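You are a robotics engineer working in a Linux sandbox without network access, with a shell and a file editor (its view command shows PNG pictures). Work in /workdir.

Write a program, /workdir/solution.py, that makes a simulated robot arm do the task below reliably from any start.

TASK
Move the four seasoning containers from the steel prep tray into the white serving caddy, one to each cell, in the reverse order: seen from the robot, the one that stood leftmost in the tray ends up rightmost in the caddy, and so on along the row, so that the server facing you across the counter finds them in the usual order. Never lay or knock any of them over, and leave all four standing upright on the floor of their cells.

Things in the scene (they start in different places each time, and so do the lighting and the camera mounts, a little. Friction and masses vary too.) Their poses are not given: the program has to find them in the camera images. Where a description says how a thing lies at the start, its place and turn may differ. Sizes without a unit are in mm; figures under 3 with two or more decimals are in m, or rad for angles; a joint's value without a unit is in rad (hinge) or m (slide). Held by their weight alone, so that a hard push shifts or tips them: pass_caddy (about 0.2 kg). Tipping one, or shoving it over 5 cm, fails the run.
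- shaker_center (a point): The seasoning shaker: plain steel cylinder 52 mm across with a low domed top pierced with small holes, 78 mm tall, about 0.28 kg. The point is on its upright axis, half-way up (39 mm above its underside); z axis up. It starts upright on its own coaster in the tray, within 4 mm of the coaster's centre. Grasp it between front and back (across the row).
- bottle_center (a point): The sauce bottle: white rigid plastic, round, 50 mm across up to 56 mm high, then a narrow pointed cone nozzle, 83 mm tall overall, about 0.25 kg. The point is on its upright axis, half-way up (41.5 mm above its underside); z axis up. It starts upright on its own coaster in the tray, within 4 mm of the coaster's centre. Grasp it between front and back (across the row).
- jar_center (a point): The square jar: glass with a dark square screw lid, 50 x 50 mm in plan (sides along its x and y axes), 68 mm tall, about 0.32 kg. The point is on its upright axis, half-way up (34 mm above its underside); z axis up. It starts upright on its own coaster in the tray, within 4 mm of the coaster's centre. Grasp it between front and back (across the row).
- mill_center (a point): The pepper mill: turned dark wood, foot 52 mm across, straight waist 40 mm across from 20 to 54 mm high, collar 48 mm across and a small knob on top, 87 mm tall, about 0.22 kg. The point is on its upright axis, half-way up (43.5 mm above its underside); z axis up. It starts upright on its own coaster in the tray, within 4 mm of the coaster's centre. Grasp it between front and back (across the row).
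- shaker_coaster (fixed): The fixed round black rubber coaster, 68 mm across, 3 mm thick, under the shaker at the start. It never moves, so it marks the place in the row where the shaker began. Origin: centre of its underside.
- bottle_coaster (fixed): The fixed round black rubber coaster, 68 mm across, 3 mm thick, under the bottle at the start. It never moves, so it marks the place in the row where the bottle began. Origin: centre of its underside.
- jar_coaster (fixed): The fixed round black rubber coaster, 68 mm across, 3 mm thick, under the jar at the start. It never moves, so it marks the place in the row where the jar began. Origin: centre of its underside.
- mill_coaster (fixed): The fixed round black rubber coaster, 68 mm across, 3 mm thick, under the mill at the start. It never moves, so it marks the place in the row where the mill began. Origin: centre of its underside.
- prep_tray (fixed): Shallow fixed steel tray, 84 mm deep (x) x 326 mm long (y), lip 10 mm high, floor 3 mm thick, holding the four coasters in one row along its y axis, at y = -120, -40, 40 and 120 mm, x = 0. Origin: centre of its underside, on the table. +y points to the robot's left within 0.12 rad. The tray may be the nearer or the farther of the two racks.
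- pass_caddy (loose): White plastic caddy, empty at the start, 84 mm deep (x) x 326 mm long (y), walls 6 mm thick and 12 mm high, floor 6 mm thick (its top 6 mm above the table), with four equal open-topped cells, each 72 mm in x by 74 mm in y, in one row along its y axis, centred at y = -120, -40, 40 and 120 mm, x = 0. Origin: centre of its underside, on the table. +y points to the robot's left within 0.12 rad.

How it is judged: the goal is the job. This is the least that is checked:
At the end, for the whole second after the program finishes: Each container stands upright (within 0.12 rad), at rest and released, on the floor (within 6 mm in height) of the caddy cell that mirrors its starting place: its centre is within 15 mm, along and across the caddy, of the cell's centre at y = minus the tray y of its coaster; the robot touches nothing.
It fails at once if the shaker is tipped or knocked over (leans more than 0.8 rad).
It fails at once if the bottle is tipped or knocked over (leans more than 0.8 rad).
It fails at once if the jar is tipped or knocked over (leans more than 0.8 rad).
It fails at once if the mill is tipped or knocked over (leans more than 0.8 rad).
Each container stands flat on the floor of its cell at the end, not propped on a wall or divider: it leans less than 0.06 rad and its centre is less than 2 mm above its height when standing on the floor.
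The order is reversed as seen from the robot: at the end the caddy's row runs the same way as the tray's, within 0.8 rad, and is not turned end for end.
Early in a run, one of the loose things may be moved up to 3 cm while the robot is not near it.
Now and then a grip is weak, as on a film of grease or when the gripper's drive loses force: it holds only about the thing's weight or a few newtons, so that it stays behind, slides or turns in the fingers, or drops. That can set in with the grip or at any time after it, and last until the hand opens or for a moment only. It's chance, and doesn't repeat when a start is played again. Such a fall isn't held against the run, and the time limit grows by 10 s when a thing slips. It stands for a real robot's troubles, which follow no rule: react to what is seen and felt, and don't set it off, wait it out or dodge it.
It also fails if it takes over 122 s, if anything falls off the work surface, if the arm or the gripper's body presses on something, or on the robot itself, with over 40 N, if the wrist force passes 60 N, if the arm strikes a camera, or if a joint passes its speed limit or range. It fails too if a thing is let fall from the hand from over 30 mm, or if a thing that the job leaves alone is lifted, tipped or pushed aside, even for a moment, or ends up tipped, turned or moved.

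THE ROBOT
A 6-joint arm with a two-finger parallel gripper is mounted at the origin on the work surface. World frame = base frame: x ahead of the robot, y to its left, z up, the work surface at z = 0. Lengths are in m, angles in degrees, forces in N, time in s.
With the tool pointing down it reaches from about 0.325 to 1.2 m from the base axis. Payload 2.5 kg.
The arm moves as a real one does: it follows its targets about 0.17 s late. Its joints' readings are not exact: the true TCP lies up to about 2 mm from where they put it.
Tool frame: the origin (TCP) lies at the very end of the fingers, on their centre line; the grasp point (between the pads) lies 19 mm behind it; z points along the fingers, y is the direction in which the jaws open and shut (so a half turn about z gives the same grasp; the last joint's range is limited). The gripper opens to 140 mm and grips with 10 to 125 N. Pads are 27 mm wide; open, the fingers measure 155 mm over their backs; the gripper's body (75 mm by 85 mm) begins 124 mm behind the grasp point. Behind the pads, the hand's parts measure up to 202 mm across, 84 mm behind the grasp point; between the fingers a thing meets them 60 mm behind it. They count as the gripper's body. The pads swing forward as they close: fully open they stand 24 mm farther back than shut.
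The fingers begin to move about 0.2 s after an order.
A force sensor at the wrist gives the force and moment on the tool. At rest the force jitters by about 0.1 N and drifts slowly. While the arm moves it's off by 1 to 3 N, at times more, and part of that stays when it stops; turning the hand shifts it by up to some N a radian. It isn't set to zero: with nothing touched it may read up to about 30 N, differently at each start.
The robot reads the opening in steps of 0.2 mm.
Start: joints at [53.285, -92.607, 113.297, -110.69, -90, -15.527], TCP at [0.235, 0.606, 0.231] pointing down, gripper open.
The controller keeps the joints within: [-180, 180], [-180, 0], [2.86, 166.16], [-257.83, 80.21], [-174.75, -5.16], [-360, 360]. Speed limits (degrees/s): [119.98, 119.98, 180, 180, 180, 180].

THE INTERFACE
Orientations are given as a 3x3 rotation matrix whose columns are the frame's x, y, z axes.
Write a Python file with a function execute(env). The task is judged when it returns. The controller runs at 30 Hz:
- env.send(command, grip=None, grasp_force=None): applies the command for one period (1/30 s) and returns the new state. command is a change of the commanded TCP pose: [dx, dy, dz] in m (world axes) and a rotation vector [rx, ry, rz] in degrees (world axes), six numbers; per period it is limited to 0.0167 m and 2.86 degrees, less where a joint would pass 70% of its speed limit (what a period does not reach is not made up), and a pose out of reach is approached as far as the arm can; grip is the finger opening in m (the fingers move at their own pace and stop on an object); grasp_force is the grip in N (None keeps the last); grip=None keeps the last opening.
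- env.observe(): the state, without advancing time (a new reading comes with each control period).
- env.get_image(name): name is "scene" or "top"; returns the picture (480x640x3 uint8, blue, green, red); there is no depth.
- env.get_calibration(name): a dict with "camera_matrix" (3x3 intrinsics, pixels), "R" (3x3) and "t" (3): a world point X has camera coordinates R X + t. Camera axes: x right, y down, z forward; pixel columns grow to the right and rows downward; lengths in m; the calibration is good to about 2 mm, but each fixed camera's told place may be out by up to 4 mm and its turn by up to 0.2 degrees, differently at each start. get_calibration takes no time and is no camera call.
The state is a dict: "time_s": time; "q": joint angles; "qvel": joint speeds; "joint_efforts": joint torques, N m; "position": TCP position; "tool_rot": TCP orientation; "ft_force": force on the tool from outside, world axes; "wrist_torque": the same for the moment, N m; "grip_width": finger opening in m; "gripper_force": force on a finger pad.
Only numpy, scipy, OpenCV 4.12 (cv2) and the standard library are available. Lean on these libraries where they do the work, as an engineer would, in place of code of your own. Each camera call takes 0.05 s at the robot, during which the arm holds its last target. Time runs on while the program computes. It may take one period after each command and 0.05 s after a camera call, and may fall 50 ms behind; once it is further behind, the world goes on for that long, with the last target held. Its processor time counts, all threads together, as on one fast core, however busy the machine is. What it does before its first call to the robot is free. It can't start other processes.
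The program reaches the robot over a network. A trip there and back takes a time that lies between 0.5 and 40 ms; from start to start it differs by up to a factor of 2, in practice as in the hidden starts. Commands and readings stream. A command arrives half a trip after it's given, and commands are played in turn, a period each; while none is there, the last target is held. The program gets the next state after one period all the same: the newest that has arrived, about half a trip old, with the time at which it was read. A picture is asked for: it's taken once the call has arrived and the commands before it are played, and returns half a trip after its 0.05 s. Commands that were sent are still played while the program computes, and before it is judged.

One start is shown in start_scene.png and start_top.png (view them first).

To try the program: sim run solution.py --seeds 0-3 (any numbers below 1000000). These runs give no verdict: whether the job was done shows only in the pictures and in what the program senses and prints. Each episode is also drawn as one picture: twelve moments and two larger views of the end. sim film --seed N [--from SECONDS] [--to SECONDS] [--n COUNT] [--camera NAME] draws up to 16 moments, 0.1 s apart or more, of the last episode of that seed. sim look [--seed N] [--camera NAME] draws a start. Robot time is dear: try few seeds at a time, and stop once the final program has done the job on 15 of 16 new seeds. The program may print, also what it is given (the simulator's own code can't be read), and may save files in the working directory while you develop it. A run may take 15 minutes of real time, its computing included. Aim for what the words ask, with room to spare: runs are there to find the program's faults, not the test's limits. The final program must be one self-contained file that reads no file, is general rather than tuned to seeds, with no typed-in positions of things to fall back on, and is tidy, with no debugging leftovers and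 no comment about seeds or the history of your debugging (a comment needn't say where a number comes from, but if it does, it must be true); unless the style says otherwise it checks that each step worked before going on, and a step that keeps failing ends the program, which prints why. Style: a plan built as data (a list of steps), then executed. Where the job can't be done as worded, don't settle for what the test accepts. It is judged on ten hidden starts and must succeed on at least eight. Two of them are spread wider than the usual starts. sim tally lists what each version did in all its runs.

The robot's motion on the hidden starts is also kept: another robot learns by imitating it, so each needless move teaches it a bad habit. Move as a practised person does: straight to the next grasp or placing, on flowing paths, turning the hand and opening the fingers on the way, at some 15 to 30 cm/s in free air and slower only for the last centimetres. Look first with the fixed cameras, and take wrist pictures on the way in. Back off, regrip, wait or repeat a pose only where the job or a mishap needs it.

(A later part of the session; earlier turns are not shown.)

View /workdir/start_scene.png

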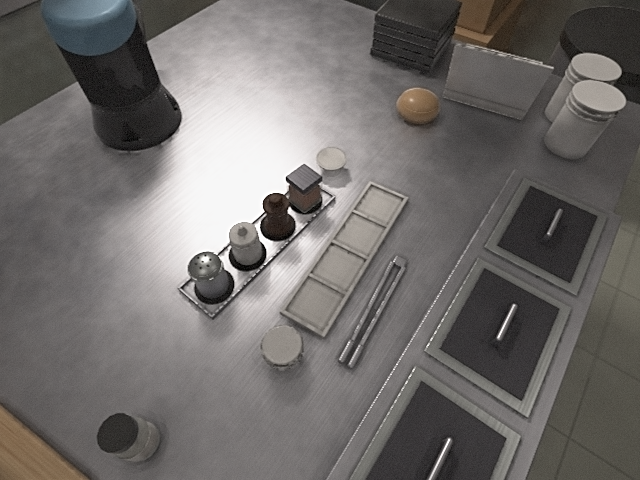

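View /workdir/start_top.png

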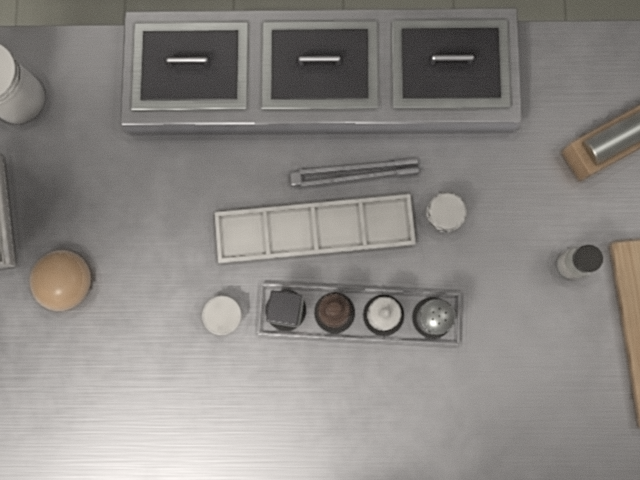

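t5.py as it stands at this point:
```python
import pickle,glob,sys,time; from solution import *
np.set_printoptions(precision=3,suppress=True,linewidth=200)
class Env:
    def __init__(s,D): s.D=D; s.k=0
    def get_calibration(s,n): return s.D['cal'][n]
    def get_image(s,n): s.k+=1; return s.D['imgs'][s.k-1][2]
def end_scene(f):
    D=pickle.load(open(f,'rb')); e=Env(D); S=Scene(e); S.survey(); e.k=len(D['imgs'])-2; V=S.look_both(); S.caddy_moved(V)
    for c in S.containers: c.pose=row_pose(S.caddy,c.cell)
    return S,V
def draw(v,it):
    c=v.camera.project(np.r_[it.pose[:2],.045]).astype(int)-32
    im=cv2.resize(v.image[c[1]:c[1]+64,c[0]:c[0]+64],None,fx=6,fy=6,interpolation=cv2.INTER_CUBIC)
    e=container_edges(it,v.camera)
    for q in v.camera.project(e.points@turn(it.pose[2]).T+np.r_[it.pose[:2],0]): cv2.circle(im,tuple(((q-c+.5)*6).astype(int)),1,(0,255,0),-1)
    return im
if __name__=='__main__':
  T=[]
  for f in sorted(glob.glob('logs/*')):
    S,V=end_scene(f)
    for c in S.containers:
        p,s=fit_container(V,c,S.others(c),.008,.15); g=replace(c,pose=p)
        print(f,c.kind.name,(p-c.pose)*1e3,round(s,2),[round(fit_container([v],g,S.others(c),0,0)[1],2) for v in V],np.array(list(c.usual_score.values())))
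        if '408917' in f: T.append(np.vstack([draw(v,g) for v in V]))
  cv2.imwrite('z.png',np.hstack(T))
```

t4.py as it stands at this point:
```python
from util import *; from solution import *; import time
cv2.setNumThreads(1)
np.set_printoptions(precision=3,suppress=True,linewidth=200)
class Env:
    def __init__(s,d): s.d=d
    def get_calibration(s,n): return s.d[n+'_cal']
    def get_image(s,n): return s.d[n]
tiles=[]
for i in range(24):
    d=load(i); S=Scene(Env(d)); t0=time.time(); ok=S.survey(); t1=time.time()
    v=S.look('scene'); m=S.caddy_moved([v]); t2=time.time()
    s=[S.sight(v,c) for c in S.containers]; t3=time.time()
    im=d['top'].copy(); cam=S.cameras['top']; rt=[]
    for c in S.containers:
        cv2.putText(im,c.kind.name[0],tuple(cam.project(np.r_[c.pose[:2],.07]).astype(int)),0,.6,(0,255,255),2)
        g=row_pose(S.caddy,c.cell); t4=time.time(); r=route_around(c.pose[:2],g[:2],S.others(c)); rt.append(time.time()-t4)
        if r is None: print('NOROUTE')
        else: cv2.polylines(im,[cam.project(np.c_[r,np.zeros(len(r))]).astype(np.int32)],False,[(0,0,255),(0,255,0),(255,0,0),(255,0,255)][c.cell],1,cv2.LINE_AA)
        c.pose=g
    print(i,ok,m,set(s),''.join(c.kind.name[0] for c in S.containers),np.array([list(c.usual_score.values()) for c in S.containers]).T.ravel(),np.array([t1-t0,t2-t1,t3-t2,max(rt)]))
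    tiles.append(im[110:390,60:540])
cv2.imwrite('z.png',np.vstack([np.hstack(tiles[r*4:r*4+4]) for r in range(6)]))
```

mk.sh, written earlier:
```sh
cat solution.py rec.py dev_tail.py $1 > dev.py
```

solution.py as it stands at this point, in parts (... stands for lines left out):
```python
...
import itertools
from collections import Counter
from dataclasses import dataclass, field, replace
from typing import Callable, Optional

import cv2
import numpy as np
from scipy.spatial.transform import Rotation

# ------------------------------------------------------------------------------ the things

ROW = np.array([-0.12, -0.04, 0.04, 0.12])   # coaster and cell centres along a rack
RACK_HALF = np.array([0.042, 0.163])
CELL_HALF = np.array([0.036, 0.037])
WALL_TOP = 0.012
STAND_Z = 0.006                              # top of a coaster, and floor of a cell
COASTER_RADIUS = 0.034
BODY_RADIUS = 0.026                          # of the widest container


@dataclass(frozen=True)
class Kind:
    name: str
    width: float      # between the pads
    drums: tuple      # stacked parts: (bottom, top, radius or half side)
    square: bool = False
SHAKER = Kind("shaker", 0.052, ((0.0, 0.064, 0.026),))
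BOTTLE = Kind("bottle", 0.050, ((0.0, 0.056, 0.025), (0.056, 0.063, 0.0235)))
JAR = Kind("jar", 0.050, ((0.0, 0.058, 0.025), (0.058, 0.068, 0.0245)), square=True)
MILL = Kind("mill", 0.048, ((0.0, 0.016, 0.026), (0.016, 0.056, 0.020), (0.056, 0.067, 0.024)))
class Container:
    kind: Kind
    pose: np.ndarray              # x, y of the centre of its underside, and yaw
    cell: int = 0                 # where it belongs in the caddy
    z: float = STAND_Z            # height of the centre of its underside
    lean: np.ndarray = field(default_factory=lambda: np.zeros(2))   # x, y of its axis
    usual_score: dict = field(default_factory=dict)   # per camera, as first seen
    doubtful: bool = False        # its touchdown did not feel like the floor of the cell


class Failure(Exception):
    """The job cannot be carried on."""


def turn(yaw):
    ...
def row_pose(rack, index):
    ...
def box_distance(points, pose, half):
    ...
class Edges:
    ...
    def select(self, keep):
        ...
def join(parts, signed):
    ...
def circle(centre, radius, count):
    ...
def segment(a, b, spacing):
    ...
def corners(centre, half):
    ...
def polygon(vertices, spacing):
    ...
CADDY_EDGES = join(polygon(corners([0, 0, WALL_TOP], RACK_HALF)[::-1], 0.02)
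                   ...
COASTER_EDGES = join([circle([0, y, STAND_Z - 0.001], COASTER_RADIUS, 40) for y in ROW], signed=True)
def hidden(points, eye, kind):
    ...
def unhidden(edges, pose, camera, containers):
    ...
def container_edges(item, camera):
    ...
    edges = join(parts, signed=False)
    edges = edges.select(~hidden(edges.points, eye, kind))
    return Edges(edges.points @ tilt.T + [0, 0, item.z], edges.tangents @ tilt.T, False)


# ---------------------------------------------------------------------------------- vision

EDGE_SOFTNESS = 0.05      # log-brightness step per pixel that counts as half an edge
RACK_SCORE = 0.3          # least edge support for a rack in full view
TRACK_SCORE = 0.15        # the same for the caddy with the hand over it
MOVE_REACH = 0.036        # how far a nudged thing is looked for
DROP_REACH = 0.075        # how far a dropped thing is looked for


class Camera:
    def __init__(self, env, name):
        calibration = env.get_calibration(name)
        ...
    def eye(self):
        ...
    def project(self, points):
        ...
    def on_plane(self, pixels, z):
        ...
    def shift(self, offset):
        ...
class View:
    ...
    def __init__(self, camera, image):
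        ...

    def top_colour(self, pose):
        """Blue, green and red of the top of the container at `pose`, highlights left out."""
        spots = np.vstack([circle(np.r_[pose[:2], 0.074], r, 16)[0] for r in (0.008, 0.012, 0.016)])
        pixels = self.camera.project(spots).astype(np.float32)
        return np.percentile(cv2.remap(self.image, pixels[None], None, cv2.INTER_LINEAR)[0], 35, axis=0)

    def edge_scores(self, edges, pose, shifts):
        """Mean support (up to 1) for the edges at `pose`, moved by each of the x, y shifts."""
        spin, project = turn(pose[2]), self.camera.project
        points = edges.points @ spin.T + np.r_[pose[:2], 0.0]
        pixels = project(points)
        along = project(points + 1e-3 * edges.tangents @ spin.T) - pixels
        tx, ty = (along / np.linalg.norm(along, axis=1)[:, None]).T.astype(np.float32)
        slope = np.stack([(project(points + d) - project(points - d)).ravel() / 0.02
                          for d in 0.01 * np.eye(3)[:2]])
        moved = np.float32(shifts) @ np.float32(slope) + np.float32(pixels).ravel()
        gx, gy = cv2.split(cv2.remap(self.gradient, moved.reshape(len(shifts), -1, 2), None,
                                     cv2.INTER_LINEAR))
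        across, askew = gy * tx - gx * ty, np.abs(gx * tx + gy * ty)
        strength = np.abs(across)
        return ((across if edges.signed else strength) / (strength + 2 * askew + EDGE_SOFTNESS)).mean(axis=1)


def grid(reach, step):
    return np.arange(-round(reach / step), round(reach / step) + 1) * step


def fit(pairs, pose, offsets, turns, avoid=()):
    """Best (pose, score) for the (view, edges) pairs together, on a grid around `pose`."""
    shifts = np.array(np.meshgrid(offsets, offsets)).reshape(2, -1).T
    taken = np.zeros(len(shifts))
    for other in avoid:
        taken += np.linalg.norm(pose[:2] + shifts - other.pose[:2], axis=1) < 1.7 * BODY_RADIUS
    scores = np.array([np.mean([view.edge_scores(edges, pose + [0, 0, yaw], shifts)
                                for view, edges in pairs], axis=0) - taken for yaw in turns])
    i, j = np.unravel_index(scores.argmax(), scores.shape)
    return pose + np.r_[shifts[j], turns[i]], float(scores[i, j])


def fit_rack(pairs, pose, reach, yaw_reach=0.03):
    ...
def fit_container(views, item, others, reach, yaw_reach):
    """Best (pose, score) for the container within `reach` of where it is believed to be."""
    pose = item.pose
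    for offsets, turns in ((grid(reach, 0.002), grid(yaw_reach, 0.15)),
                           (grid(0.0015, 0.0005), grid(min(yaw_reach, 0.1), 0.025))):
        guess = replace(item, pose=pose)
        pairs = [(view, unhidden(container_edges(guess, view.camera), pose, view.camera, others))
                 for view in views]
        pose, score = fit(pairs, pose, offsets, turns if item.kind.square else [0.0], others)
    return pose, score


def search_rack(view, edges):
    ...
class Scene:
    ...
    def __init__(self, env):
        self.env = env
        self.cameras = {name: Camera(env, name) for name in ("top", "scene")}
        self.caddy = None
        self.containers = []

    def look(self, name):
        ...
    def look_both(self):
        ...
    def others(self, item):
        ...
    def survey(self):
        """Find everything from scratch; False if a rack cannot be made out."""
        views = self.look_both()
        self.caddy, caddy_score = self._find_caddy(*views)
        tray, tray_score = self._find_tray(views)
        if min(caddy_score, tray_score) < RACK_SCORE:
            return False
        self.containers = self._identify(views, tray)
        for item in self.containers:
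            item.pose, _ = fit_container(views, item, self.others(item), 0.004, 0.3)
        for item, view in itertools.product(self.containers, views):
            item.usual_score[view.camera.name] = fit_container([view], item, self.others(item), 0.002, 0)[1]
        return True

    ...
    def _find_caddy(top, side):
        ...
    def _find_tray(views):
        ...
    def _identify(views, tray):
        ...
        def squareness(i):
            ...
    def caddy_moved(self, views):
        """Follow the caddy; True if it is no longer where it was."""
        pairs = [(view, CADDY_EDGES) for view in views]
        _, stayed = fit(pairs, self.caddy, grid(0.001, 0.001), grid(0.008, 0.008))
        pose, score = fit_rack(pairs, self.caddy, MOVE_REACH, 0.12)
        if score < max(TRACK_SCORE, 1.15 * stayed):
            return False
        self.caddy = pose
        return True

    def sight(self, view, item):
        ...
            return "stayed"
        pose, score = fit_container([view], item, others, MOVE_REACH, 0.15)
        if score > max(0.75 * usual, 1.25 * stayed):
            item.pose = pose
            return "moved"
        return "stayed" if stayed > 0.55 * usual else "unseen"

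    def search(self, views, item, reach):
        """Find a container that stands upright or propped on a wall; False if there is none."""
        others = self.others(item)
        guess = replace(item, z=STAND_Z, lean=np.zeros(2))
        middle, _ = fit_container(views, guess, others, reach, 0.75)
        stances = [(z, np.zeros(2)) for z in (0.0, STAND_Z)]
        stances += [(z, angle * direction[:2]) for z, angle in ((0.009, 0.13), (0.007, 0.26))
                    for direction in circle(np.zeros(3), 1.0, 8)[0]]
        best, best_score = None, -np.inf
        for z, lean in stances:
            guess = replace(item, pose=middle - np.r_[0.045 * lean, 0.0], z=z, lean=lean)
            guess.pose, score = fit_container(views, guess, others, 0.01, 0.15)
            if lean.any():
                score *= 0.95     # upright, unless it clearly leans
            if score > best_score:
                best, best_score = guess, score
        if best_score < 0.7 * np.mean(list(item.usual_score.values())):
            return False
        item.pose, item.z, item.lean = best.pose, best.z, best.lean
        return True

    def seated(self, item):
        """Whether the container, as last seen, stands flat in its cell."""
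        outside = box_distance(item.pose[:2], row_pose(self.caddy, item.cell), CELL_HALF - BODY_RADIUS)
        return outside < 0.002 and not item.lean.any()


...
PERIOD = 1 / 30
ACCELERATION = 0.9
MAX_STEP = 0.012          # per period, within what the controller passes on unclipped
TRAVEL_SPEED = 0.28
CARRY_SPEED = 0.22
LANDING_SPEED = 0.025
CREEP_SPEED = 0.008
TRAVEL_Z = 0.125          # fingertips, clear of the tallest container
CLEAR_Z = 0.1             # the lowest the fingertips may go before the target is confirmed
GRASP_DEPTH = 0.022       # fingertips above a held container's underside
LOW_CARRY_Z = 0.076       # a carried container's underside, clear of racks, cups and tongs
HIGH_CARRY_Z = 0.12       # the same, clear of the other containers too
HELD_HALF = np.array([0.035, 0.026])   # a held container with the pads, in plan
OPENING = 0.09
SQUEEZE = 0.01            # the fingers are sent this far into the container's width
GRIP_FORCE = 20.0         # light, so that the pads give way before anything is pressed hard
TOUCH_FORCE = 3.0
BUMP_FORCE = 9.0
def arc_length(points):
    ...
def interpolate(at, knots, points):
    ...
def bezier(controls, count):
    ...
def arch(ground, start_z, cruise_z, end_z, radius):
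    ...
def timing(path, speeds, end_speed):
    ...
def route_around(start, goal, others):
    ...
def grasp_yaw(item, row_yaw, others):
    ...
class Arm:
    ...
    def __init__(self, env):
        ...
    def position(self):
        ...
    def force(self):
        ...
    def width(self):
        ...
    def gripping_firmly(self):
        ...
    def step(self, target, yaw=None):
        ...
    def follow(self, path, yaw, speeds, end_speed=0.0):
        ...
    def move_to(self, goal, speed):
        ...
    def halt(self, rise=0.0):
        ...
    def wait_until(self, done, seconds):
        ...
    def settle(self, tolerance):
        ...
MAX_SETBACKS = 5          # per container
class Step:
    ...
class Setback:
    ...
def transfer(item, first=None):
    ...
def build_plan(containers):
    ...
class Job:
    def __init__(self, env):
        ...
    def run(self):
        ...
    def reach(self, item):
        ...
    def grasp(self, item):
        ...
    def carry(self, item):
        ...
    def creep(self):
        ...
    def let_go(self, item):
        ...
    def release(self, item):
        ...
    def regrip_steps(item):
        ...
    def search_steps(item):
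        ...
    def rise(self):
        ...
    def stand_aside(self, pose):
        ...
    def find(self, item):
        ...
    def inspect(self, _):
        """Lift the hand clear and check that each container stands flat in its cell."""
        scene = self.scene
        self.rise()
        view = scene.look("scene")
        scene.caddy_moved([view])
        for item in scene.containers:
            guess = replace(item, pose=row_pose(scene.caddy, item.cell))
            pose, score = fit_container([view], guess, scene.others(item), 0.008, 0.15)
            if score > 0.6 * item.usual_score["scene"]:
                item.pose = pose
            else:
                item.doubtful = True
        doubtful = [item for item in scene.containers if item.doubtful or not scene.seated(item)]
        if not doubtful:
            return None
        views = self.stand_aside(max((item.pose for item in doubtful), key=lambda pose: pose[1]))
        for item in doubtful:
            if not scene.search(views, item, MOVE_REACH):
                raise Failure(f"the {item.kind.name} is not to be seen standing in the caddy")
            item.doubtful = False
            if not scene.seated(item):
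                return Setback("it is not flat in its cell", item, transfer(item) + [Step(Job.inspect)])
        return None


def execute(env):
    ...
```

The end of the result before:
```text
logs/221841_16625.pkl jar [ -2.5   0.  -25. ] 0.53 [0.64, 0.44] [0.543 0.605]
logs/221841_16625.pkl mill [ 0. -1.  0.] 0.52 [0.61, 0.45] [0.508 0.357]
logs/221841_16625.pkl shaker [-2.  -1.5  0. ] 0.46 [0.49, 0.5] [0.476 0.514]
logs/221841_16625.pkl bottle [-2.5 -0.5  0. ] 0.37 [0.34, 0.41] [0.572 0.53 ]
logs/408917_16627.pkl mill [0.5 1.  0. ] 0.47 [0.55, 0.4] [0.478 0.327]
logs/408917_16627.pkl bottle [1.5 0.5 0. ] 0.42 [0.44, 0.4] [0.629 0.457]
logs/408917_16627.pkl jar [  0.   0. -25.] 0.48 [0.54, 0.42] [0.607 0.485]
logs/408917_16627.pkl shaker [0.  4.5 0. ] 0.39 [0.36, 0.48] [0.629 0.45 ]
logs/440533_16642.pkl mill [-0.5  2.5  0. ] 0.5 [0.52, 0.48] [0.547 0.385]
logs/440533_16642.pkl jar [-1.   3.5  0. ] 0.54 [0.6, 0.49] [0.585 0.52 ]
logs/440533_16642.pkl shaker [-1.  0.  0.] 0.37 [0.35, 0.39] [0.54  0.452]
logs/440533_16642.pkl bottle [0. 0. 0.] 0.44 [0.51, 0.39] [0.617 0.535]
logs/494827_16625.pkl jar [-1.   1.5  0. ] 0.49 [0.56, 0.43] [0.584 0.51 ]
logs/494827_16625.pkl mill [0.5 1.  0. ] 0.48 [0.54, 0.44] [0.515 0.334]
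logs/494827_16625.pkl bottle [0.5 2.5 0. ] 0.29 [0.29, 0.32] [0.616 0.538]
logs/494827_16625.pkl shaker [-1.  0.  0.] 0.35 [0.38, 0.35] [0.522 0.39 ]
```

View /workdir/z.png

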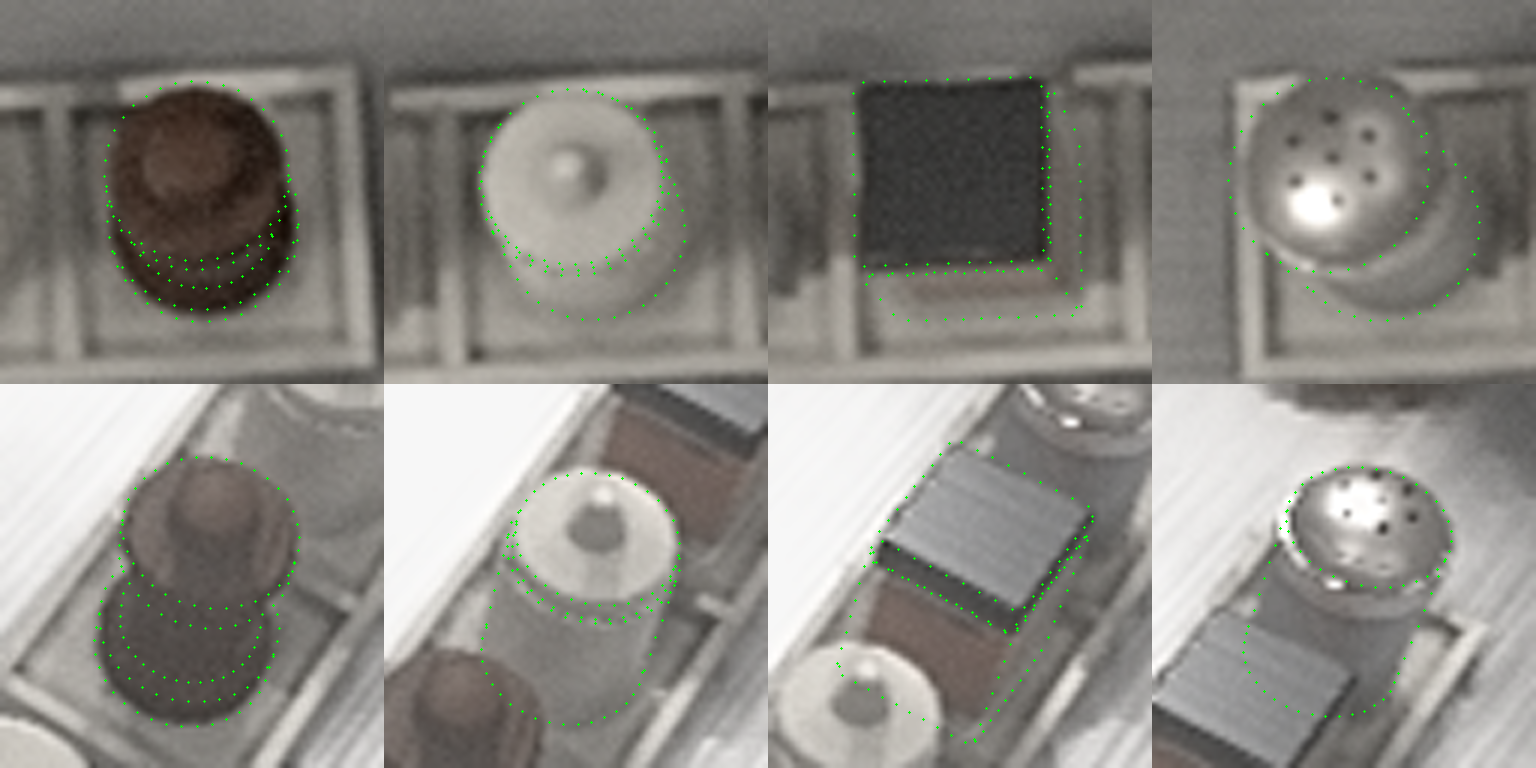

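```bash
cd /workdir; python3 - <<'E'
s=open('solution.py').read()
def rep(a,b):
    global s
    assert s.count(a)==1,a
    s=s.replace(a,b)
rep("from scipy.spatial.transform","from scipy.spatial import ConvexHull\nfrom scipy.spatial.transform")
rep("WALL_TOP = 0.012\n","WALL_TOP = 0.012\nLIP_TOP = 0.01\nTRAY_FLOOR = 0.003\n")
a=s.index("    def search(self"); b=s.index("    def seated")
s=s[:a]+'''    def ground_height(self, points):
        """Height of the table or the racks at the x, y points."""
        height = np.zeros(len(points))
        in_tray = box_distance(points, self.tray, RACK_HALF)
        height[in_tray < 0] = LIP_TOP
        height[in_tray < -0.003] = TRAY_FLOOR
        height[box_distance(points, self.caddy, RACK_HALF) < 0] = WALL_TOP
        for i in range(len(ROW)):
            height[np.linalg.norm(points - row_pose(self.tray, i)[:2], axis=1) < COASTER_RADIUS] = STAND_Z
            height[box_distance(points, row_pose(self.caddy, i), CELL_HALF) < 0] = STAND_Z
        return height

    def resting_at(self, item, pose):
        """The container as it would come to rest at `pose`: on the hull of the ground under it."""
        base = square_grid(grid(BODY_RADIUS, 0.002))
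        reach = np.linalg.norm(base, np.inf if item.kind.square else 2, axis=1)
        base = base[reach < item.kind.drums[0][2]] @ turn(pose[2])[:2, :2].T
        ground = np.c_[base, self.ground_height(pose[:2] + base)]
        faces = ConvexHull(np.vstack([ground, [0.0, 0.0, -1.0]])).equations
        faces = faces[faces[:, 2] > 0.5]
        heights = -faces[:, 3] / faces[:, 2]
        return replace(item, pose=pose, z=heights.min(), lean=faces[heights.argmin(), :2].round(2))

    def search(self, views, item, reach):
        """Find a container that stands upright or propped on a wall; False if there is none."""
        others = self.others(item)
        middle, _ = fit_container(views, replace(item, z=STAND_Z, lean=np.zeros(2)), others, reach, 0.75)
        best, best_score = None, FOUND_SCORE
        for shift in square_grid(grid(0.02, 0.004)):
            guess = self.resting_at(item, middle + np.r_[shift, 0.0])
            if np.linalg.norm(shift + 0.055 * guess.lean) > 0.008:   # its top must be where it is seen
                continue
            guess.pose, score = fit_container(views, guess, others, 0.0, 0.05)
            if guess.lean.any():
                score *= 0.95     # upright, unless it clearly leans
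            if score > best_score:
                best, best_score = guess, score
        if best is not None:
            item.pose, item.z, item.lean = best.pose, best.z, best.lean
        return best is not None

'''+s[b:]
rep('''def fit(pairs''','''def square_grid(offsets):
    return np.array(np.meshgrid(offsets, offsets)).reshape(2, -1).T


def fit(pairs''')
rep("    shifts = np.array(np.meshgrid(offsets, offsets)).reshape(2, -1).T\n","    shifts = square_grid(offsets)\n")
rep("TRACK_SCORE = 0.15        # the same for the caddy with the hand over it\n","TRACK_SCORE = 0.2         # the same for the caddy with the hand over it\nFOUND_SCORE = 0.22        # the same for a container that has left its coaster\n")
rep("1.15 * stayed","1.2 * stayed")
rep("        self.caddy = None\n","        self.caddy = self.tray = None     # poses: x, y, yaw\n")
rep("        tray, tray_score = self","        self.tray, tray_score = self")
rep("self._identify(views, tray)","self._identify(views, self.tray)")
rep('if score > 0.6 * item.usual_score["scene"]:','if score > FOUND_SCORE:')
rep("        pairs = [(view, CADDY_EDGES) for view in views]\n","        pairs = [(view, unhidden(CADDY_EDGES, self.caddy, view.camera, self.containers)) for view in views]\n")
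open('solution.py','w').write(s)
E
cat > t6.py <<'E'
from t5 import *
import solution
for soft in (.05,.025):
  solution.EDGE_SOFTNESS=soft; print(soft)
  for f in sorted(glob.glob('logs/*'))[:4]:
    S,V=end_scene(f); o=[]
    for c in S.containers:
        cell=c.pose.copy(); c.pose=c.pose+[.03,-.04,0]; t=time.time(); ok=S.search(V,c,DROP_REACH); dt=time.time()-t
        s=fit_container(V,c,S.others(c),0,0)[1]
        g=replace(c,pose=row_pose(S.tray,1)); fs=fit_container(V,g,[],.04,.75)[1]
        e=Env(pickle.load(open(f,'rb'))); V0=[View(S.cameras[n],e.get_image(n)) for n in('top','scene')]
        g=replace(c,pose=cell); fs2=fit_container(V0,g,[],.04,.75)[1]
        o.append('%s %d %s %s s%.2f false %.2f %.2f'%(c.kind.name[0],ok,((c.pose-cell)[:2]*1e3).round(),c.lean if c.lean.any() else '',s,fs,fs2))
    print(' | '.join(o),round(dt,2))
E
OMP_NUM_THREADS=1 python3 t6.py
```

```text
0.05
j 1 [-3.  0.]  s0.53 false 0.29 0.32 | m 1 [ 0. -1.]  s0.52 false 0.28 0.22 | s 1 [-2. -2.]  s0.46 false 0.33 0.20 | b 1 [-3. -1.]  s0.37 false 0.30 0.20 0.14
m 1 [0. 1.]  s0.47 false 0.30 0.21 | b 1 [1. 1.]  s0.42 false 0.28 0.19 | j 1 [0. 0.]  s0.48 false 0.34 0.24 | s 1 [0. 5.]  s0.39 false 0.31 0.19 0.14
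m 1 [-1.  3.]  s0.50 false 0.29 0.19 | j 1 [-1.  4.]  s0.54 false 0.24 0.26 | s 1 [-1.  0.]  s0.37 false 0.35 0.20 | b 1 [0. 0.]  s0.44 false 0.29 0.20 0.14
j 1 [-1.  1.]  s0.49 false 0.30 0.29 | m 1 [0. 0.]  s0.48 false 0.29 0.21 | b 1 [0. 3.]  s0.29 false 0.28 0.20 | s 1 [-1.  0.]  s0.35 false 0.32 0.21 0.14
0.025
j 1 [-3.  0.]  s0.61 false 0.34 0.37 | m 1 [-1. -1.]  s0.59 false 0.34 0.27 | s 1 [-2. -2.]  s0.54 false 0.39 0.25 | b 1 [-3. -1.]  s0.45 false 0.36 0.25 0.14
m 1 [1. 1.]  s0.55 false 0.36 0.25 | b 1 [1. 1.]  s0.51 false 0.34 0.23 | j 1 [0. 0.]  s0.56 false 0.39 0.29 | s 1 [0. 4.]  s0.47 false 0.37 0.25 0.14
m 1 [-1.  3.]  s0.56 false 0.35 0.24 | j 1 [-1.  4.]  s0.61 false 0.32 0.31 | s 1 [-1.  1.]  s0.46 false 0.41 0.25 | b 1 [-1.  1.]  s0.54 false 0.35 0.25 0.14
j 1 [-1.  2.]  s0.57 false 0.36 0.35 | m 1 [0. 1.]  s0.57 false 0.36 0.27 | b 1 [0. 3.]  s0.37 false 0.33 0.25 | s 1 [-1.  0.]  s0.43 false 0.38 0.28 0.14
```

```bash
cd /workdir; python3 - <<'E'
s=open('solution.py').read()
def rep(a,b):
    global s
    assert s.count(a)==1,a
    s=s.replace(a,b)
rep("EDGE_SOFTNESS = 0.05 ","EDGE_SOFTNESS = 0.03 ")
rep("FOUND_SCORE = 0.22 ","FOUND_SCORE = 0.27 ")
rep("TRACK_SCORE = 0.2  ","TRACK_SCORE = 0.23 ")
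rep("    doubtful: bool","    usual_level: dict = field(default_factory=dict)   # the same for its top's log brightness\n    doubtful: bool")
rep("BODY_RADIUS = 0.026                          # of the widest container\n","BODY_RADIUS = 0.026                          # of the widest container\nTOP_Z = 0.074                                # about where the containers' tops are\n")
rep("np.r_[pose[:2], 0.074]","np.r_[pose[:2], TOP_Z]")
rep('''    def edge_scores(''','''    def top_levels(self, places):
        """Log brightness of the tops of containers that would stand at the x, y places."""
        spots = np.c_[places, np.zeros(len(places))][:, None] + circle([0, 0, TOP_Z], 0.014, 8)[0]
        pixels = self.camera.project(spots).astype(np.float32)
        return np.median(cv2.remap(self.level, pixels, None, cv2.INTER_LINEAR), axis=1)

    def edge_scores(''')
rep("turns, avoid=()):","turns, penalty=None):")
rep('''    taken = np.zeros(len(shifts))
    for other in avoid:
        taken += np.linalg.norm(pose[:2] + shifts - other.pose[:2], axis=1) < 1.7 * BODY_RADIUS
''','')
rep("axis=0) - taken for yaw in turns])\n","axis=0) for yaw in turns])\n    if penalty:\n        scores -= penalty(pose[:2] + shifts)\n")
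rep('''    pose = item.pose
    for offsets''','''
    def penalty(places):
        """For standing inside another container, or having the wrong shade from above."""
        cost = np.zeros(len(places))
        for other in others:
            cost += np.linalg.norm(places - other.pose[:2], axis=1) < 1.7 * BODY_RADIUS
        for view in views:
            if view.camera.name == "top" and item.usual_level is not None:
                cost += 0.3 * np.maximum(np.abs(view.top_levels(places) - item.usual_level) - 0.35, 0)
        return cost

    pose = item.pose
    for offsets''')
rep("else [0.0], others)","else [0.0], penalty)")
rep("    usual_level: dict = field(default_factory=dict)   # the same for its top's log brightness\n","    usual_level: Optional[float] = None               # log brightness from above, as first seen\n")
rep("0.004, 0.3)\n","0.004, 0.3)\n            item.usual_level = views[0].top_levels(item.pose[None, :2])[0]\n")
open('solution.py','w').write(s)
E
sed -i 's/for soft in (.05,.025)/for soft in (.03,)/' t6.py; OMP_NUM_THREADS=1 python3 t6.py;  OMP_NUM_THREADS=1 python3 t4.py | cut -c1-40 | awk '{printf "%s:%s%s%s%s ",$1,$2,$3,$4,$5}'
cat > drop.py <<'E'

def FAULT(env,job):
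    import random
    rng=random.Random(int(abs(env.cal['top']['t'][0])*1e7))
    send=env.send; st=dict(item=None,at=0,n=0,on=False,count=0)
    carry=Job.carry; done=set()
    def c(self,item):
        st.update(n=0,at=10**6)
        if item.kind.name not in done and len(done)<3:
            done.add(item.kind.name)
            d=np.linalg.norm(row_pose(self.scene.caddy,item.cell)[:2]-item.pose[:2]); st['at']=int(8+rng.random()*(d/.2*30+8))
        r=carry(self,item); st['at']=10**6; return r
    Job.carry=c
    def s(cmd,grip=None,grasp_force=None):
        st['n']+=1
        if st['n']==st['at']: st['on']=True; st['count']=0
        if st['on']:
            if grip==OPENING: st['on']=False
            else: grip=job.held_width+.004
        r=send(cmd,grip=grip,grasp_force=grasp_force)
        if st['on'] and r['gripper_force']<1:
            st['count']+=1
            if st['count']>=4: r=dict(r,grip_width=job.held_width-.01)
        return r
    env.send=s
E
sh mk.sh drop.py; sim run dev.py --seeds 7,8,13,16
```

```text
0.03
j 1 [-3.  0.]  s0.59 false 0.34 0.22 | m 1 [-1. -1.]  s0.57 false 0.32 0.08 | s 1 [-2. -2.]  s0.52 false 0.32 0.21 | b 1 [-3. -1.]  s0.43 false 0.35 0.24 0.15
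m 1 [0. 1.]  s0.53 false 0.34 0.11 | b 1 [1. 1.]  s0.49 false 0.32 0.22 | j 1 [0. 0.]  s0.54 false 0.34 0.15 | s 1 [0. 4.]  s0.45 false 0.31 0.21 0.14
m 1 [-1.  3.]  s0.55 false 0.34 0.20 | j 1 [-1.  4.]  s0.60 false 0.30 0.13 | s 1 [-1.  1.]  s0.43 false 0.29 0.23 | b 1 [-1.  0.]  s0.51 false 0.31 0.24 0.14
j 1 [-1.  1.]  s0.55 false 0.34 0.23 | m 1 [0. 0.]  s0.54 false 0.34 0.16 | b 1 [0. 3.]  s0.35 false 0.31 0.24 | s 1 [-1.  0.]  s0.42 false 0.29 0.26 0.15
0:TrueFalse{'stayed'}mbjs 1:TrueFalse{'stayed'}jmsb 2:TrueFalse{'stayed'}bmsj 3:TrueFalse{'stayed'}jbms 4:TrueFalse{'stayed'}sbjm 5:TrueFalse{'stayed'}msbj 6:TrueFalse{'stayed'}jmbs 7:TrueFalse{'stayed'}jsmb 8:TrueFalse{'stayed'}mjbs 9:TrueFalse{'stayed'}bmjs 10:TrueFalse{'stayed'}jsbm 11:TrueFalse{'stayed'}bjsm 12:TrueFalse{'stayed'}mjsb 13:TrueFalse{'stayed'}jbms 14:TrueFalse{'stayed'}mbjs 15:TrueFalse{'stayed'}mbjs 16:TrueFalse{'stayed'}sbmj 17:TrueFalse{'stayed'}mjbs 18:TrueFalse{'stayed'}jmsb 19:TrueFalse{'stayed'}jsbm 20:TrueFalse{'stayed'}mbsj 21:TrueFalse{'stayed'}bsjm 22:TrueFalse{'stayed'}jsbm 23:TrueFalse{'stayed'}bsjm seed 7: ran (16.72 s, 1.76 s of it while the program computed)
  peaks (forces smoothed over 0.04 s; joint_speed as a share of its limit): {'wrist_N': 8.67, 'joint_speed': 0.55}
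  printed:
    jar: it slipped out of the fingers
    jar: it is not where it was
    FAILURE there is no room for the fingers around the jar
    j stayed 1.01 c0.62 halt@5.6 69.6| c0.56 SEARCH@7.9 jar True [ 0.4972 -0.0197  0.076 ] z0.011142857142857142 [0.05 0.  ] j unseen 0.37[0. 0. 0.] c0.56 SEARCH@13.0 jar True [0.5332 0.0348 0.601 ] z0.00936842105263158 [ 0.1  -0.01]
    CHECK jar (83.9 105.6) shaker (138.6 138.2) mill (139.2 -22.4) bottle (139.4 -182.0)
    LOG /workdir/logs/335182_16812.pkl
seed 8: ran (25.56 s, 0.93 s of it while the program computed)
  peaks (forces smoothed over 0.04 s; joint_speed as a share of its limit): {'wrist_N': 13.52, 'joint_speed': 0.28}
  printed:
    mill: it slipped out of the fingers
    mill: it has been moved
    mill: the fingers did not close on it
    mill: the fingers did not close on it
    mill: the fingers did not close on it
    FAILURE the mill keeps failing: the fingers did not close on it
    m stayed 1.03 c0.71 halt@5.1 70.0| c0.66 SEARCH@7.7 mill True [0.682  0.0024 0.002 ] z0.012 [ 0. -0.] m moved 0.74[-0.0035 -0.0335  0.    ] m stayed 0.95 c0.56 m stayed 0.91 c0.57 m stayed 0.93 c0.57 m stayed 0.90 c0.56
    CHECK mill (-0.8 160.7) jar (-125.9 277.0) bottle (-122.1 115.7) shaker (-120.7 -43.1)
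    LOG /workdir/logs/660883_16838.pkl
seed 13: stopped at 33.83 s: the force at the wrist passed 60 N (33.83 s, 1.81 s of it while the program computed)
  peaks (forces smoothed over 0.04 s; joint_speed as a share of its limit): {'wrist_N': 63.9, 'joint_speed': 0.29}
  printed:
    jar: it slipped out of the fingers
    jar: the fingers did not close on it
    jar: the fingers did not close on it
    jar: it came down in its cell
    bottle: it slipped out of the fingers
    LOG /workdir/logs/245085_16874.pkl
seed 16: ran (13.72 s, 1.12 s of it while the program computed)
  peaks (forces smoothed over 0.04 s; joint_speed as a share of its limit): {'wrist_N': 12.2, 'joint_speed': 0.32}
  printed:
    shaker: it slipped out of the fingers
    shaker: it is not where it was
    FAILURE the shaker is not to be seen standing
    s stayed 1.02 c0.66 halt@5.2 70.2| c0.28 MOVED@7.5 [-0.0025  0.      0.034 ] SEARCH@7.5 shaker True [0.4689 0.0407 0.0339] z0.0 [-0. -0.] s unseen 0.19[0. 0. 0.] c0.67 SEARCH@11.4 shaker False [0.4689 0.0407 0.0339] z0.0 [-0. -0.]
    CHECK shaker LOST(36.3 268.1) z0 bottle (133.0 76.0) mill (142.3 -83.3) jar (146.2 -240.2)
    LOG /workdir/logs/129236_16808.pkl
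seed 7 drawn, picture: /workdir/pics/film_40_7.png
seed 8 drawn, picture: /workdir/pics/film_40_8.png
seed 13 drawn, picture: /workdir/pics/film_40_13.png
seed 16 drawn, picture: /workdir/pics/film_40_16.png
4 run
```

```bash
cd /workdir; python3 - <<'E'
import pickle,glob,numpy as np,cv2
rows=[]
for k in('335182','660883','245085','129236'):
    D=pickle.load(open(glob.glob('logs/%s*'%k)[0],'rb')); I=D['imgs']
    print(k,[(round(i[0]['time_s'],1),i[1][0]) for i in I])
    tops=[j for j,i in enumerate(I) if i[1]=='top'][1:]
    rows.append(np.hstack([I[j][2][80:400,80:560] for j in (tops[0],tops[0]+1,tops[-1],tops[-1]+1)]))
cv2.imwrite('z.png',np.vstack(rows))
E
sim film --seed 16 --from 4.6 --to 6.1 --n 16 --camera scene
```

View /workdir/z.png

```text
335182 [(0.1, 't'), (0.1, 's'), (2.4, 's'), (3.1, 's'), (6.2, 's'), (8.0, 't'), (8.0, 's'), (10.8, 's'), (11.2, 's'), (13.0, 't'), (13.1, 's'), (14.8, 't'), (14.9, 's')]
660883 [(0.1, 't'), (0.1, 's'), (2.3, 's'), (3.0, 's'), (5.7, 's'), (7.8, 't'), (7.8, 's'), (10.1, 's'), (10.7, 's'), (11.4, 's'), (13.3, 's'), (13.6, 's'), (14.3, 's'), (16.2, 's'), (16.5, 's'), (17.2, 's'), (19.1, 's'), (19.4, 's'), (20.1, 's'), (23.6, 't'), (23.6, 's')]
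245085 [(0.1, 't'), (0.1, 's'), (2.3, 's'), (3.0, 's'), (5.7, 's'), (6.6, 's'), (8.5, 't'), (8.6, 's'), (10.8, 's'), (11.6, 's'), (13.2, 's'), (15.1, 't'), (15.1, 's'), (17.4, 's'), (18.1, 's'), (19.7, 's'), (21.6, 't'), (21.7, 's'), (22.9, 's'), (23.6, 's'), (25.3, 's'), (25.6, 's'), (26.3, 's'), (28.5, 's'), (31.1, 's'), (31.8, 's'), (33.6, 's')]
129236 [(0.1, 't'), (0.1, 's'), (3.0, 's'), (3.7, 's'), (5.8, 's'), (7.6, 't'), (7.6, 's'), (9.2, 's'), (9.6, 's'), (11.4, 't'), (11.5, 's'), (11.7, 't'), (11.8, 's')]
picture: /workdir/pics/part_0_16.png
```

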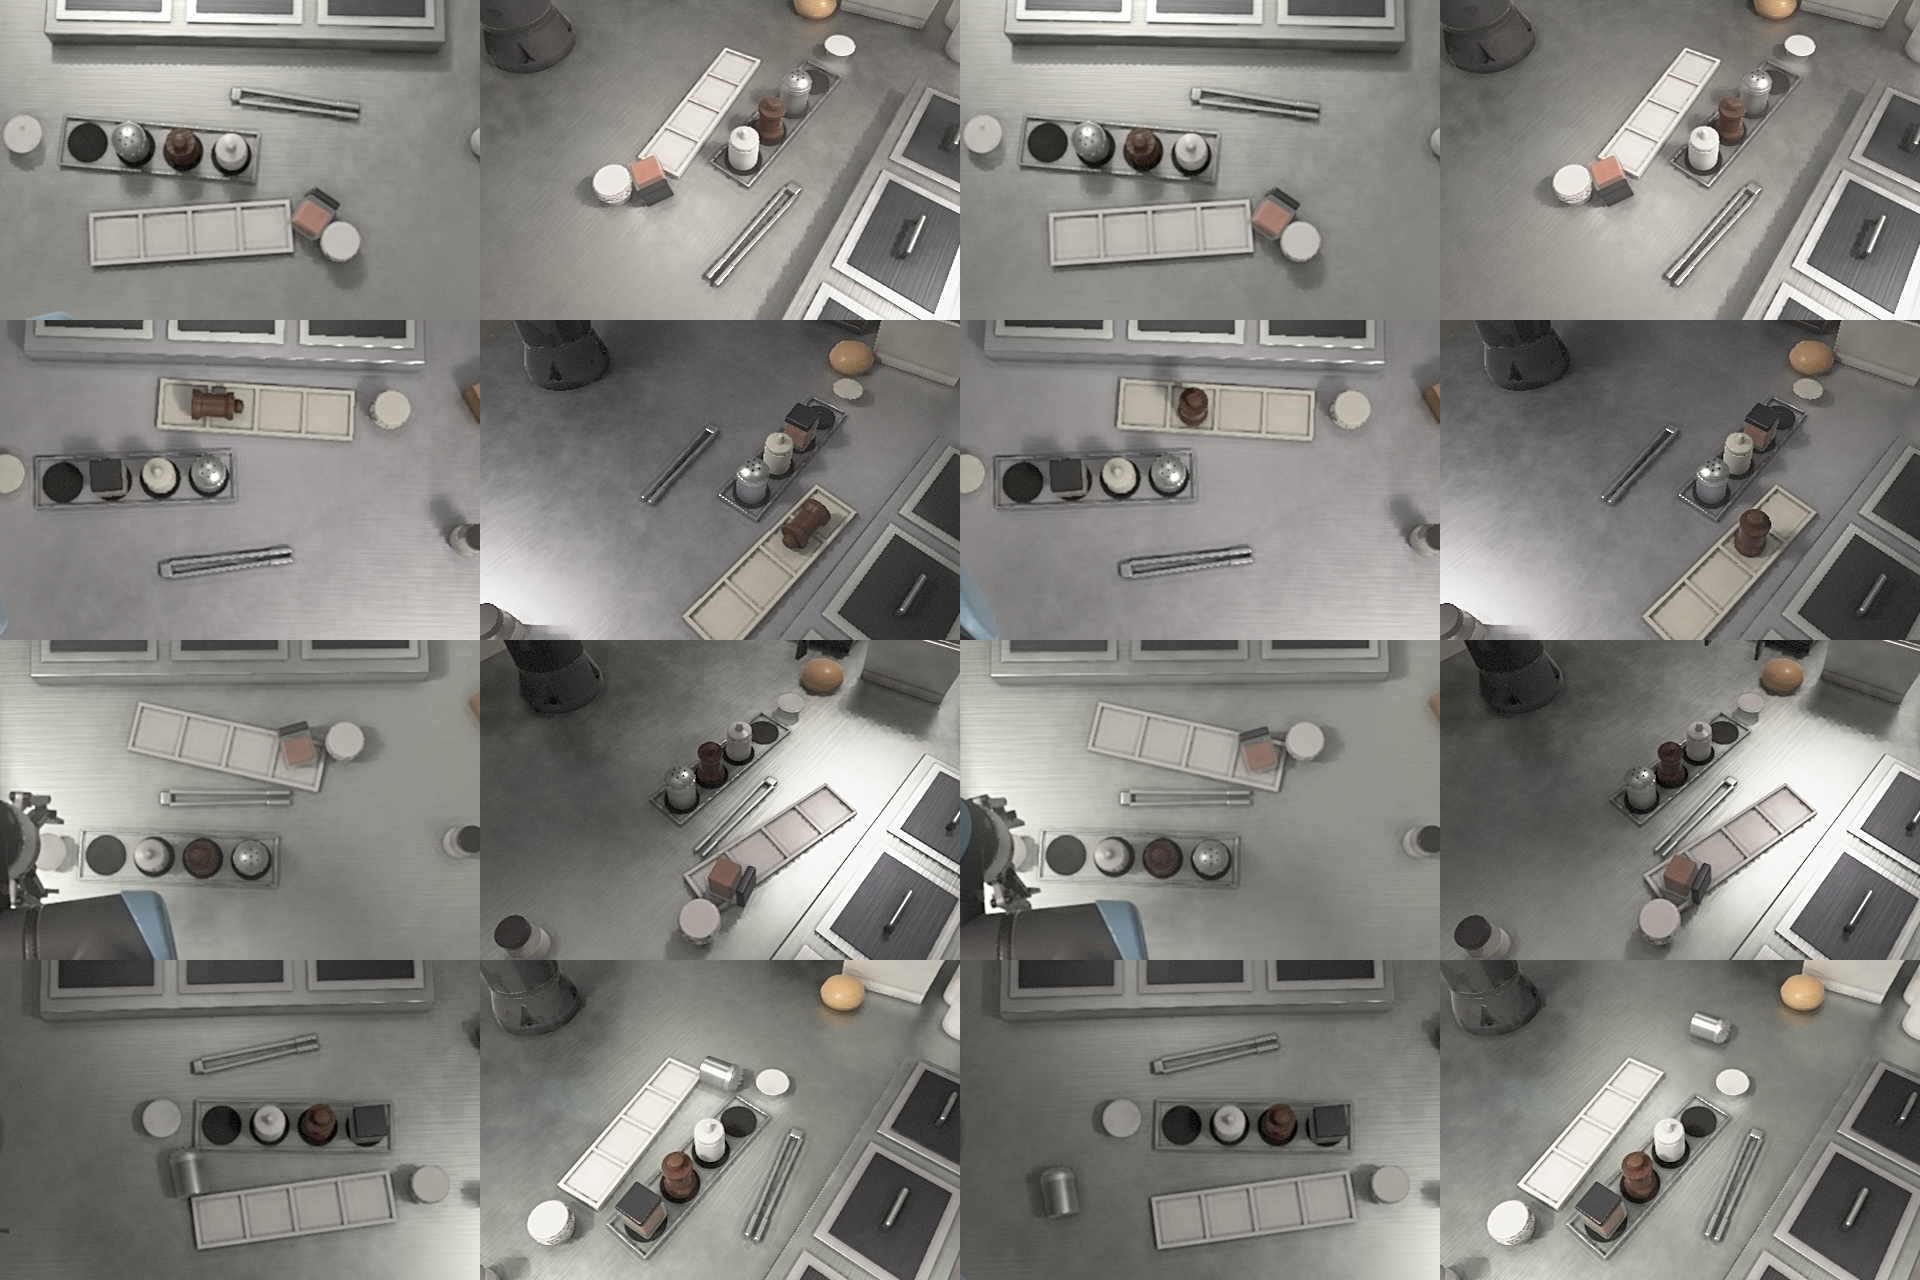

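View /workdir/pics/part_0_16.png

```bash
cd /workdir; sim film --seed 7 --from 5.2 --to 6.0 --n 9 --camera scene; ls pics
```

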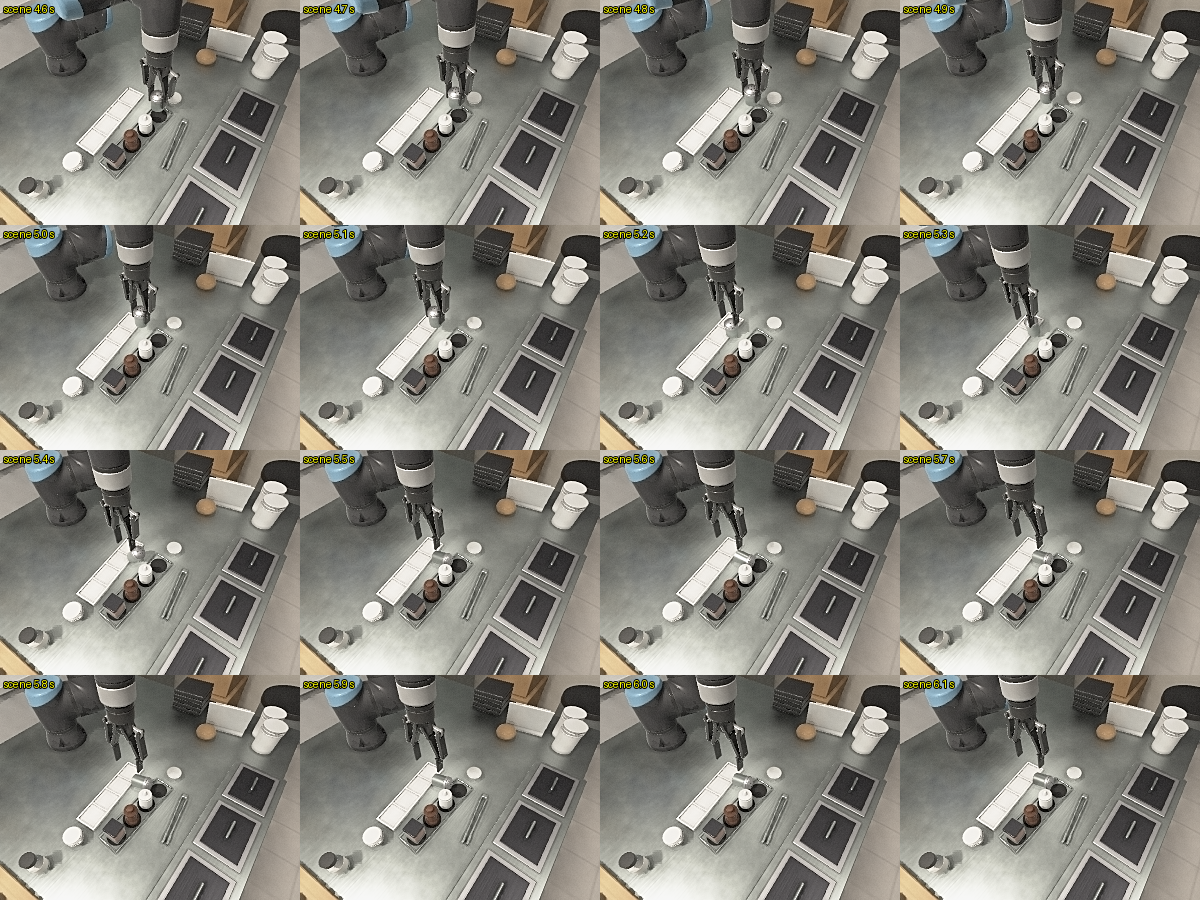

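```text
picture: /workdir/pics/part_1_7.png
film_32_2.png
film_32_3.png
film_32_4.png
film_32_5.png
film_36_0.png
film_36_1.png
film_36_12.png
film_36_6.png
film_40_13.png
film_40_16.png
film_40_7.png
film_40_8.png
part_0_16.png
part_1_7.png
```

View /workdir/pics/part_1_7.png

```bash
cd /workdir; python3 - <<'E'
import pickle,glob,numpy as np
np.set_printoptions(precision=2,suppress=True,linewidth=200)
D=pickle.load(open(glob.glob('oldlogs/284004*')[0],'rb')); L=D['log']; f0=L[0]['ft_force']
for l in L:
    if 18.7<l['time_s']<19.05 or 20.3<l['time_s']<20.55: print(round(l['time_s'],2),l['position']*1e3,l['ft_force']-f0,round(l['grip_width']*1e3,1),round(l['gripper_force'],1))
from t5 import *
# cup heights
for f in sorted(glob.glob('logs/*'))[:8]:
    D=pickle.load(open(f,'rb')); e=Env(D); S=Scene(e); S.survey(); e.k=0; V=S.look_both(); o=[]
    for p in (S.tray+turn(S.tray[2])[:,1]*.215, S.caddy-turn(S.caddy[2])[:,1]*.21):
        best=max((fit([(v,join([circle([0,0,z],r,60)],False)) for v in V],p,grid(.03,.0015),[0.])[1],z,r) for z in np.arange(.016,.07,.003) for r in (.028,.0295,.031))
        o.append(np.array(best))
    print(o)
E
```

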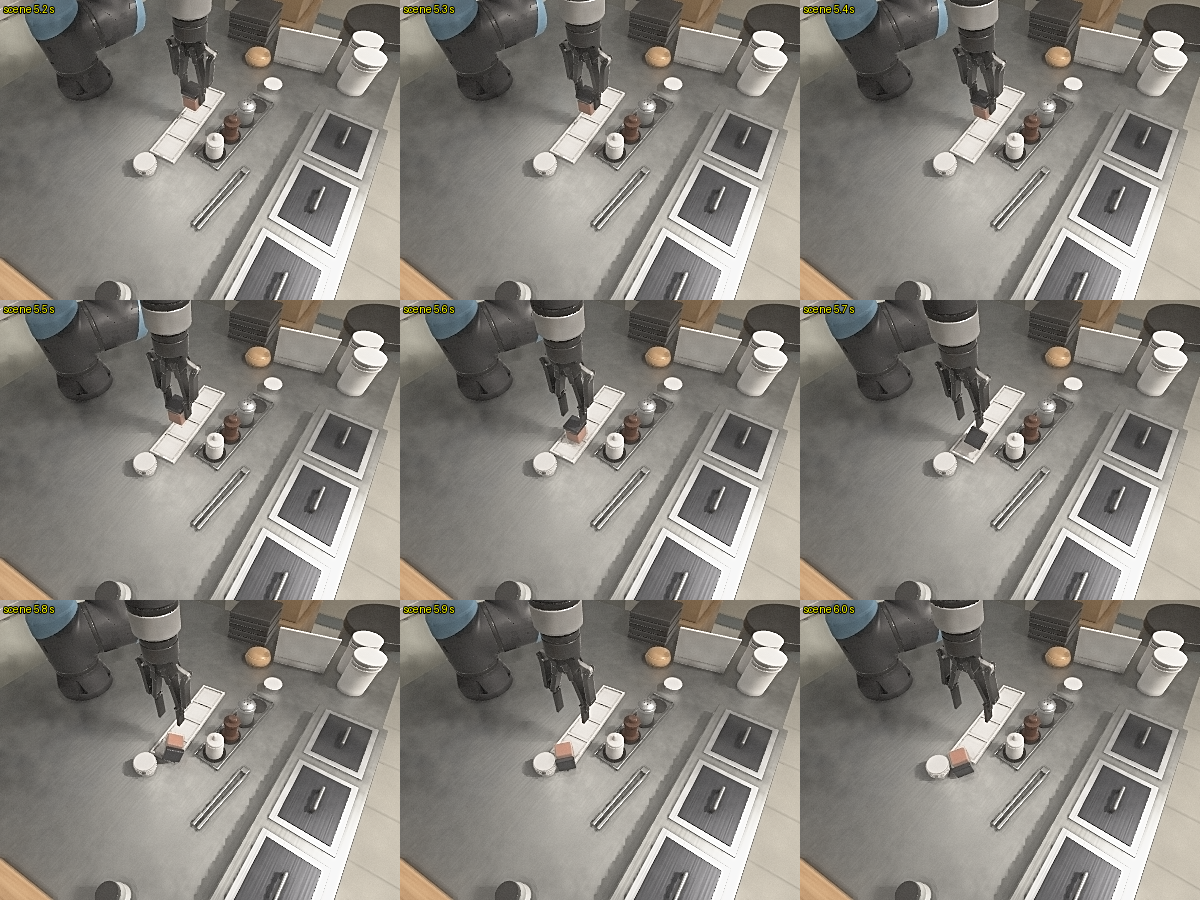

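```text
18.71 [664.74 -27.4  103.23] [ 0.53  0.05 -2.53] 46.3 39.6
18.74 [663.22 -26.48 109.3 ] [ 0.62  0.18 -2.07] 46.3 39.6
18.77 [661.16 -25.26 114.71] [ 0.65 -0.8  -1.48] 46.3 39.6
18.81 [658.5  -23.64 119.38] [ 0.41 -0.6  -1.64] 46.3 39.6
18.84 [655.24 -21.67 123.39] [ 0.12 -0.81 -1.08] 46.3 39.6
18.88 [651.25 -19.3  126.62] [ 0.72  0.2  -1.01] 46.7 21.3
18.91 [646.6  -16.54 129.19] [ 1.75  0.04 -0.39] 46.7 15.3
18.94 [641.34 -13.33 131.11] [ 1.13  0.01 -0.2 ] 46.0 39.8
18.98 [635.43  -9.81 132.4 ] [ 0.92 -0.07 -0.5 ] 46.0 39.8
19.01 [629.19  -6.05 133.35] [ 0.25 -0.12 -1.38] 46.0 39.8
19.04 [622.61  -2.08 133.92] [ 0.34  0.39 -2.19] 46.0 39.8
20.31 [524.67  56.43  33.59] [-0.56  0.25 -2.51] 46.0 39.8
20.34 [524.68  56.4   32.78] [-0.31  0.12 -2.22] 46.0 39.8
20.38 [524.71  56.4   31.95] [-0.26 -0.04 -2.22] 46.0 39.8
20.41 [524.68  56.41  31.08] [-0.22 -0.27 -2.27] 46.0 39.8
20.44 [524.75  56.4   30.3 ] [-2.06  0.88 11.88] 46.0 41.2
20.48 [525.17  56.32  29.86] [-8.71  2.34 30.24] 46.0 42.8
20.51 [525.61  56.22  29.51] [-11.09   3.34  35.11] 46.0 43.3
20.54 [526.09  56.12  29.13] [-8.84  4.07 43.44] 46.0 45.0
[array([0.772, 0.031, 0.031]), array([0.574, 0.049, 0.028])]
[array([0.693, 0.031, 0.031]), array([0.611, 0.049, 0.028])]
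[array([0.557, 0.028, 0.029]), array([0.679, 0.052, 0.028])]
[array([0.759, 0.031, 0.031]), array([0.666, 0.052, 0.029])]
[array([0.638, 0.034, 0.031]), array([0.636, 0.049, 0.028])]
[array([0.697, 0.028, 0.031]), array([0.641, 0.052, 0.028])]
[array([0.755, 0.031, 0.031]), array([0.664, 0.052, 0.028])]
[array([0.715, 0.028, 0.031]), array([0.634, 0.052, 0.028])]
```

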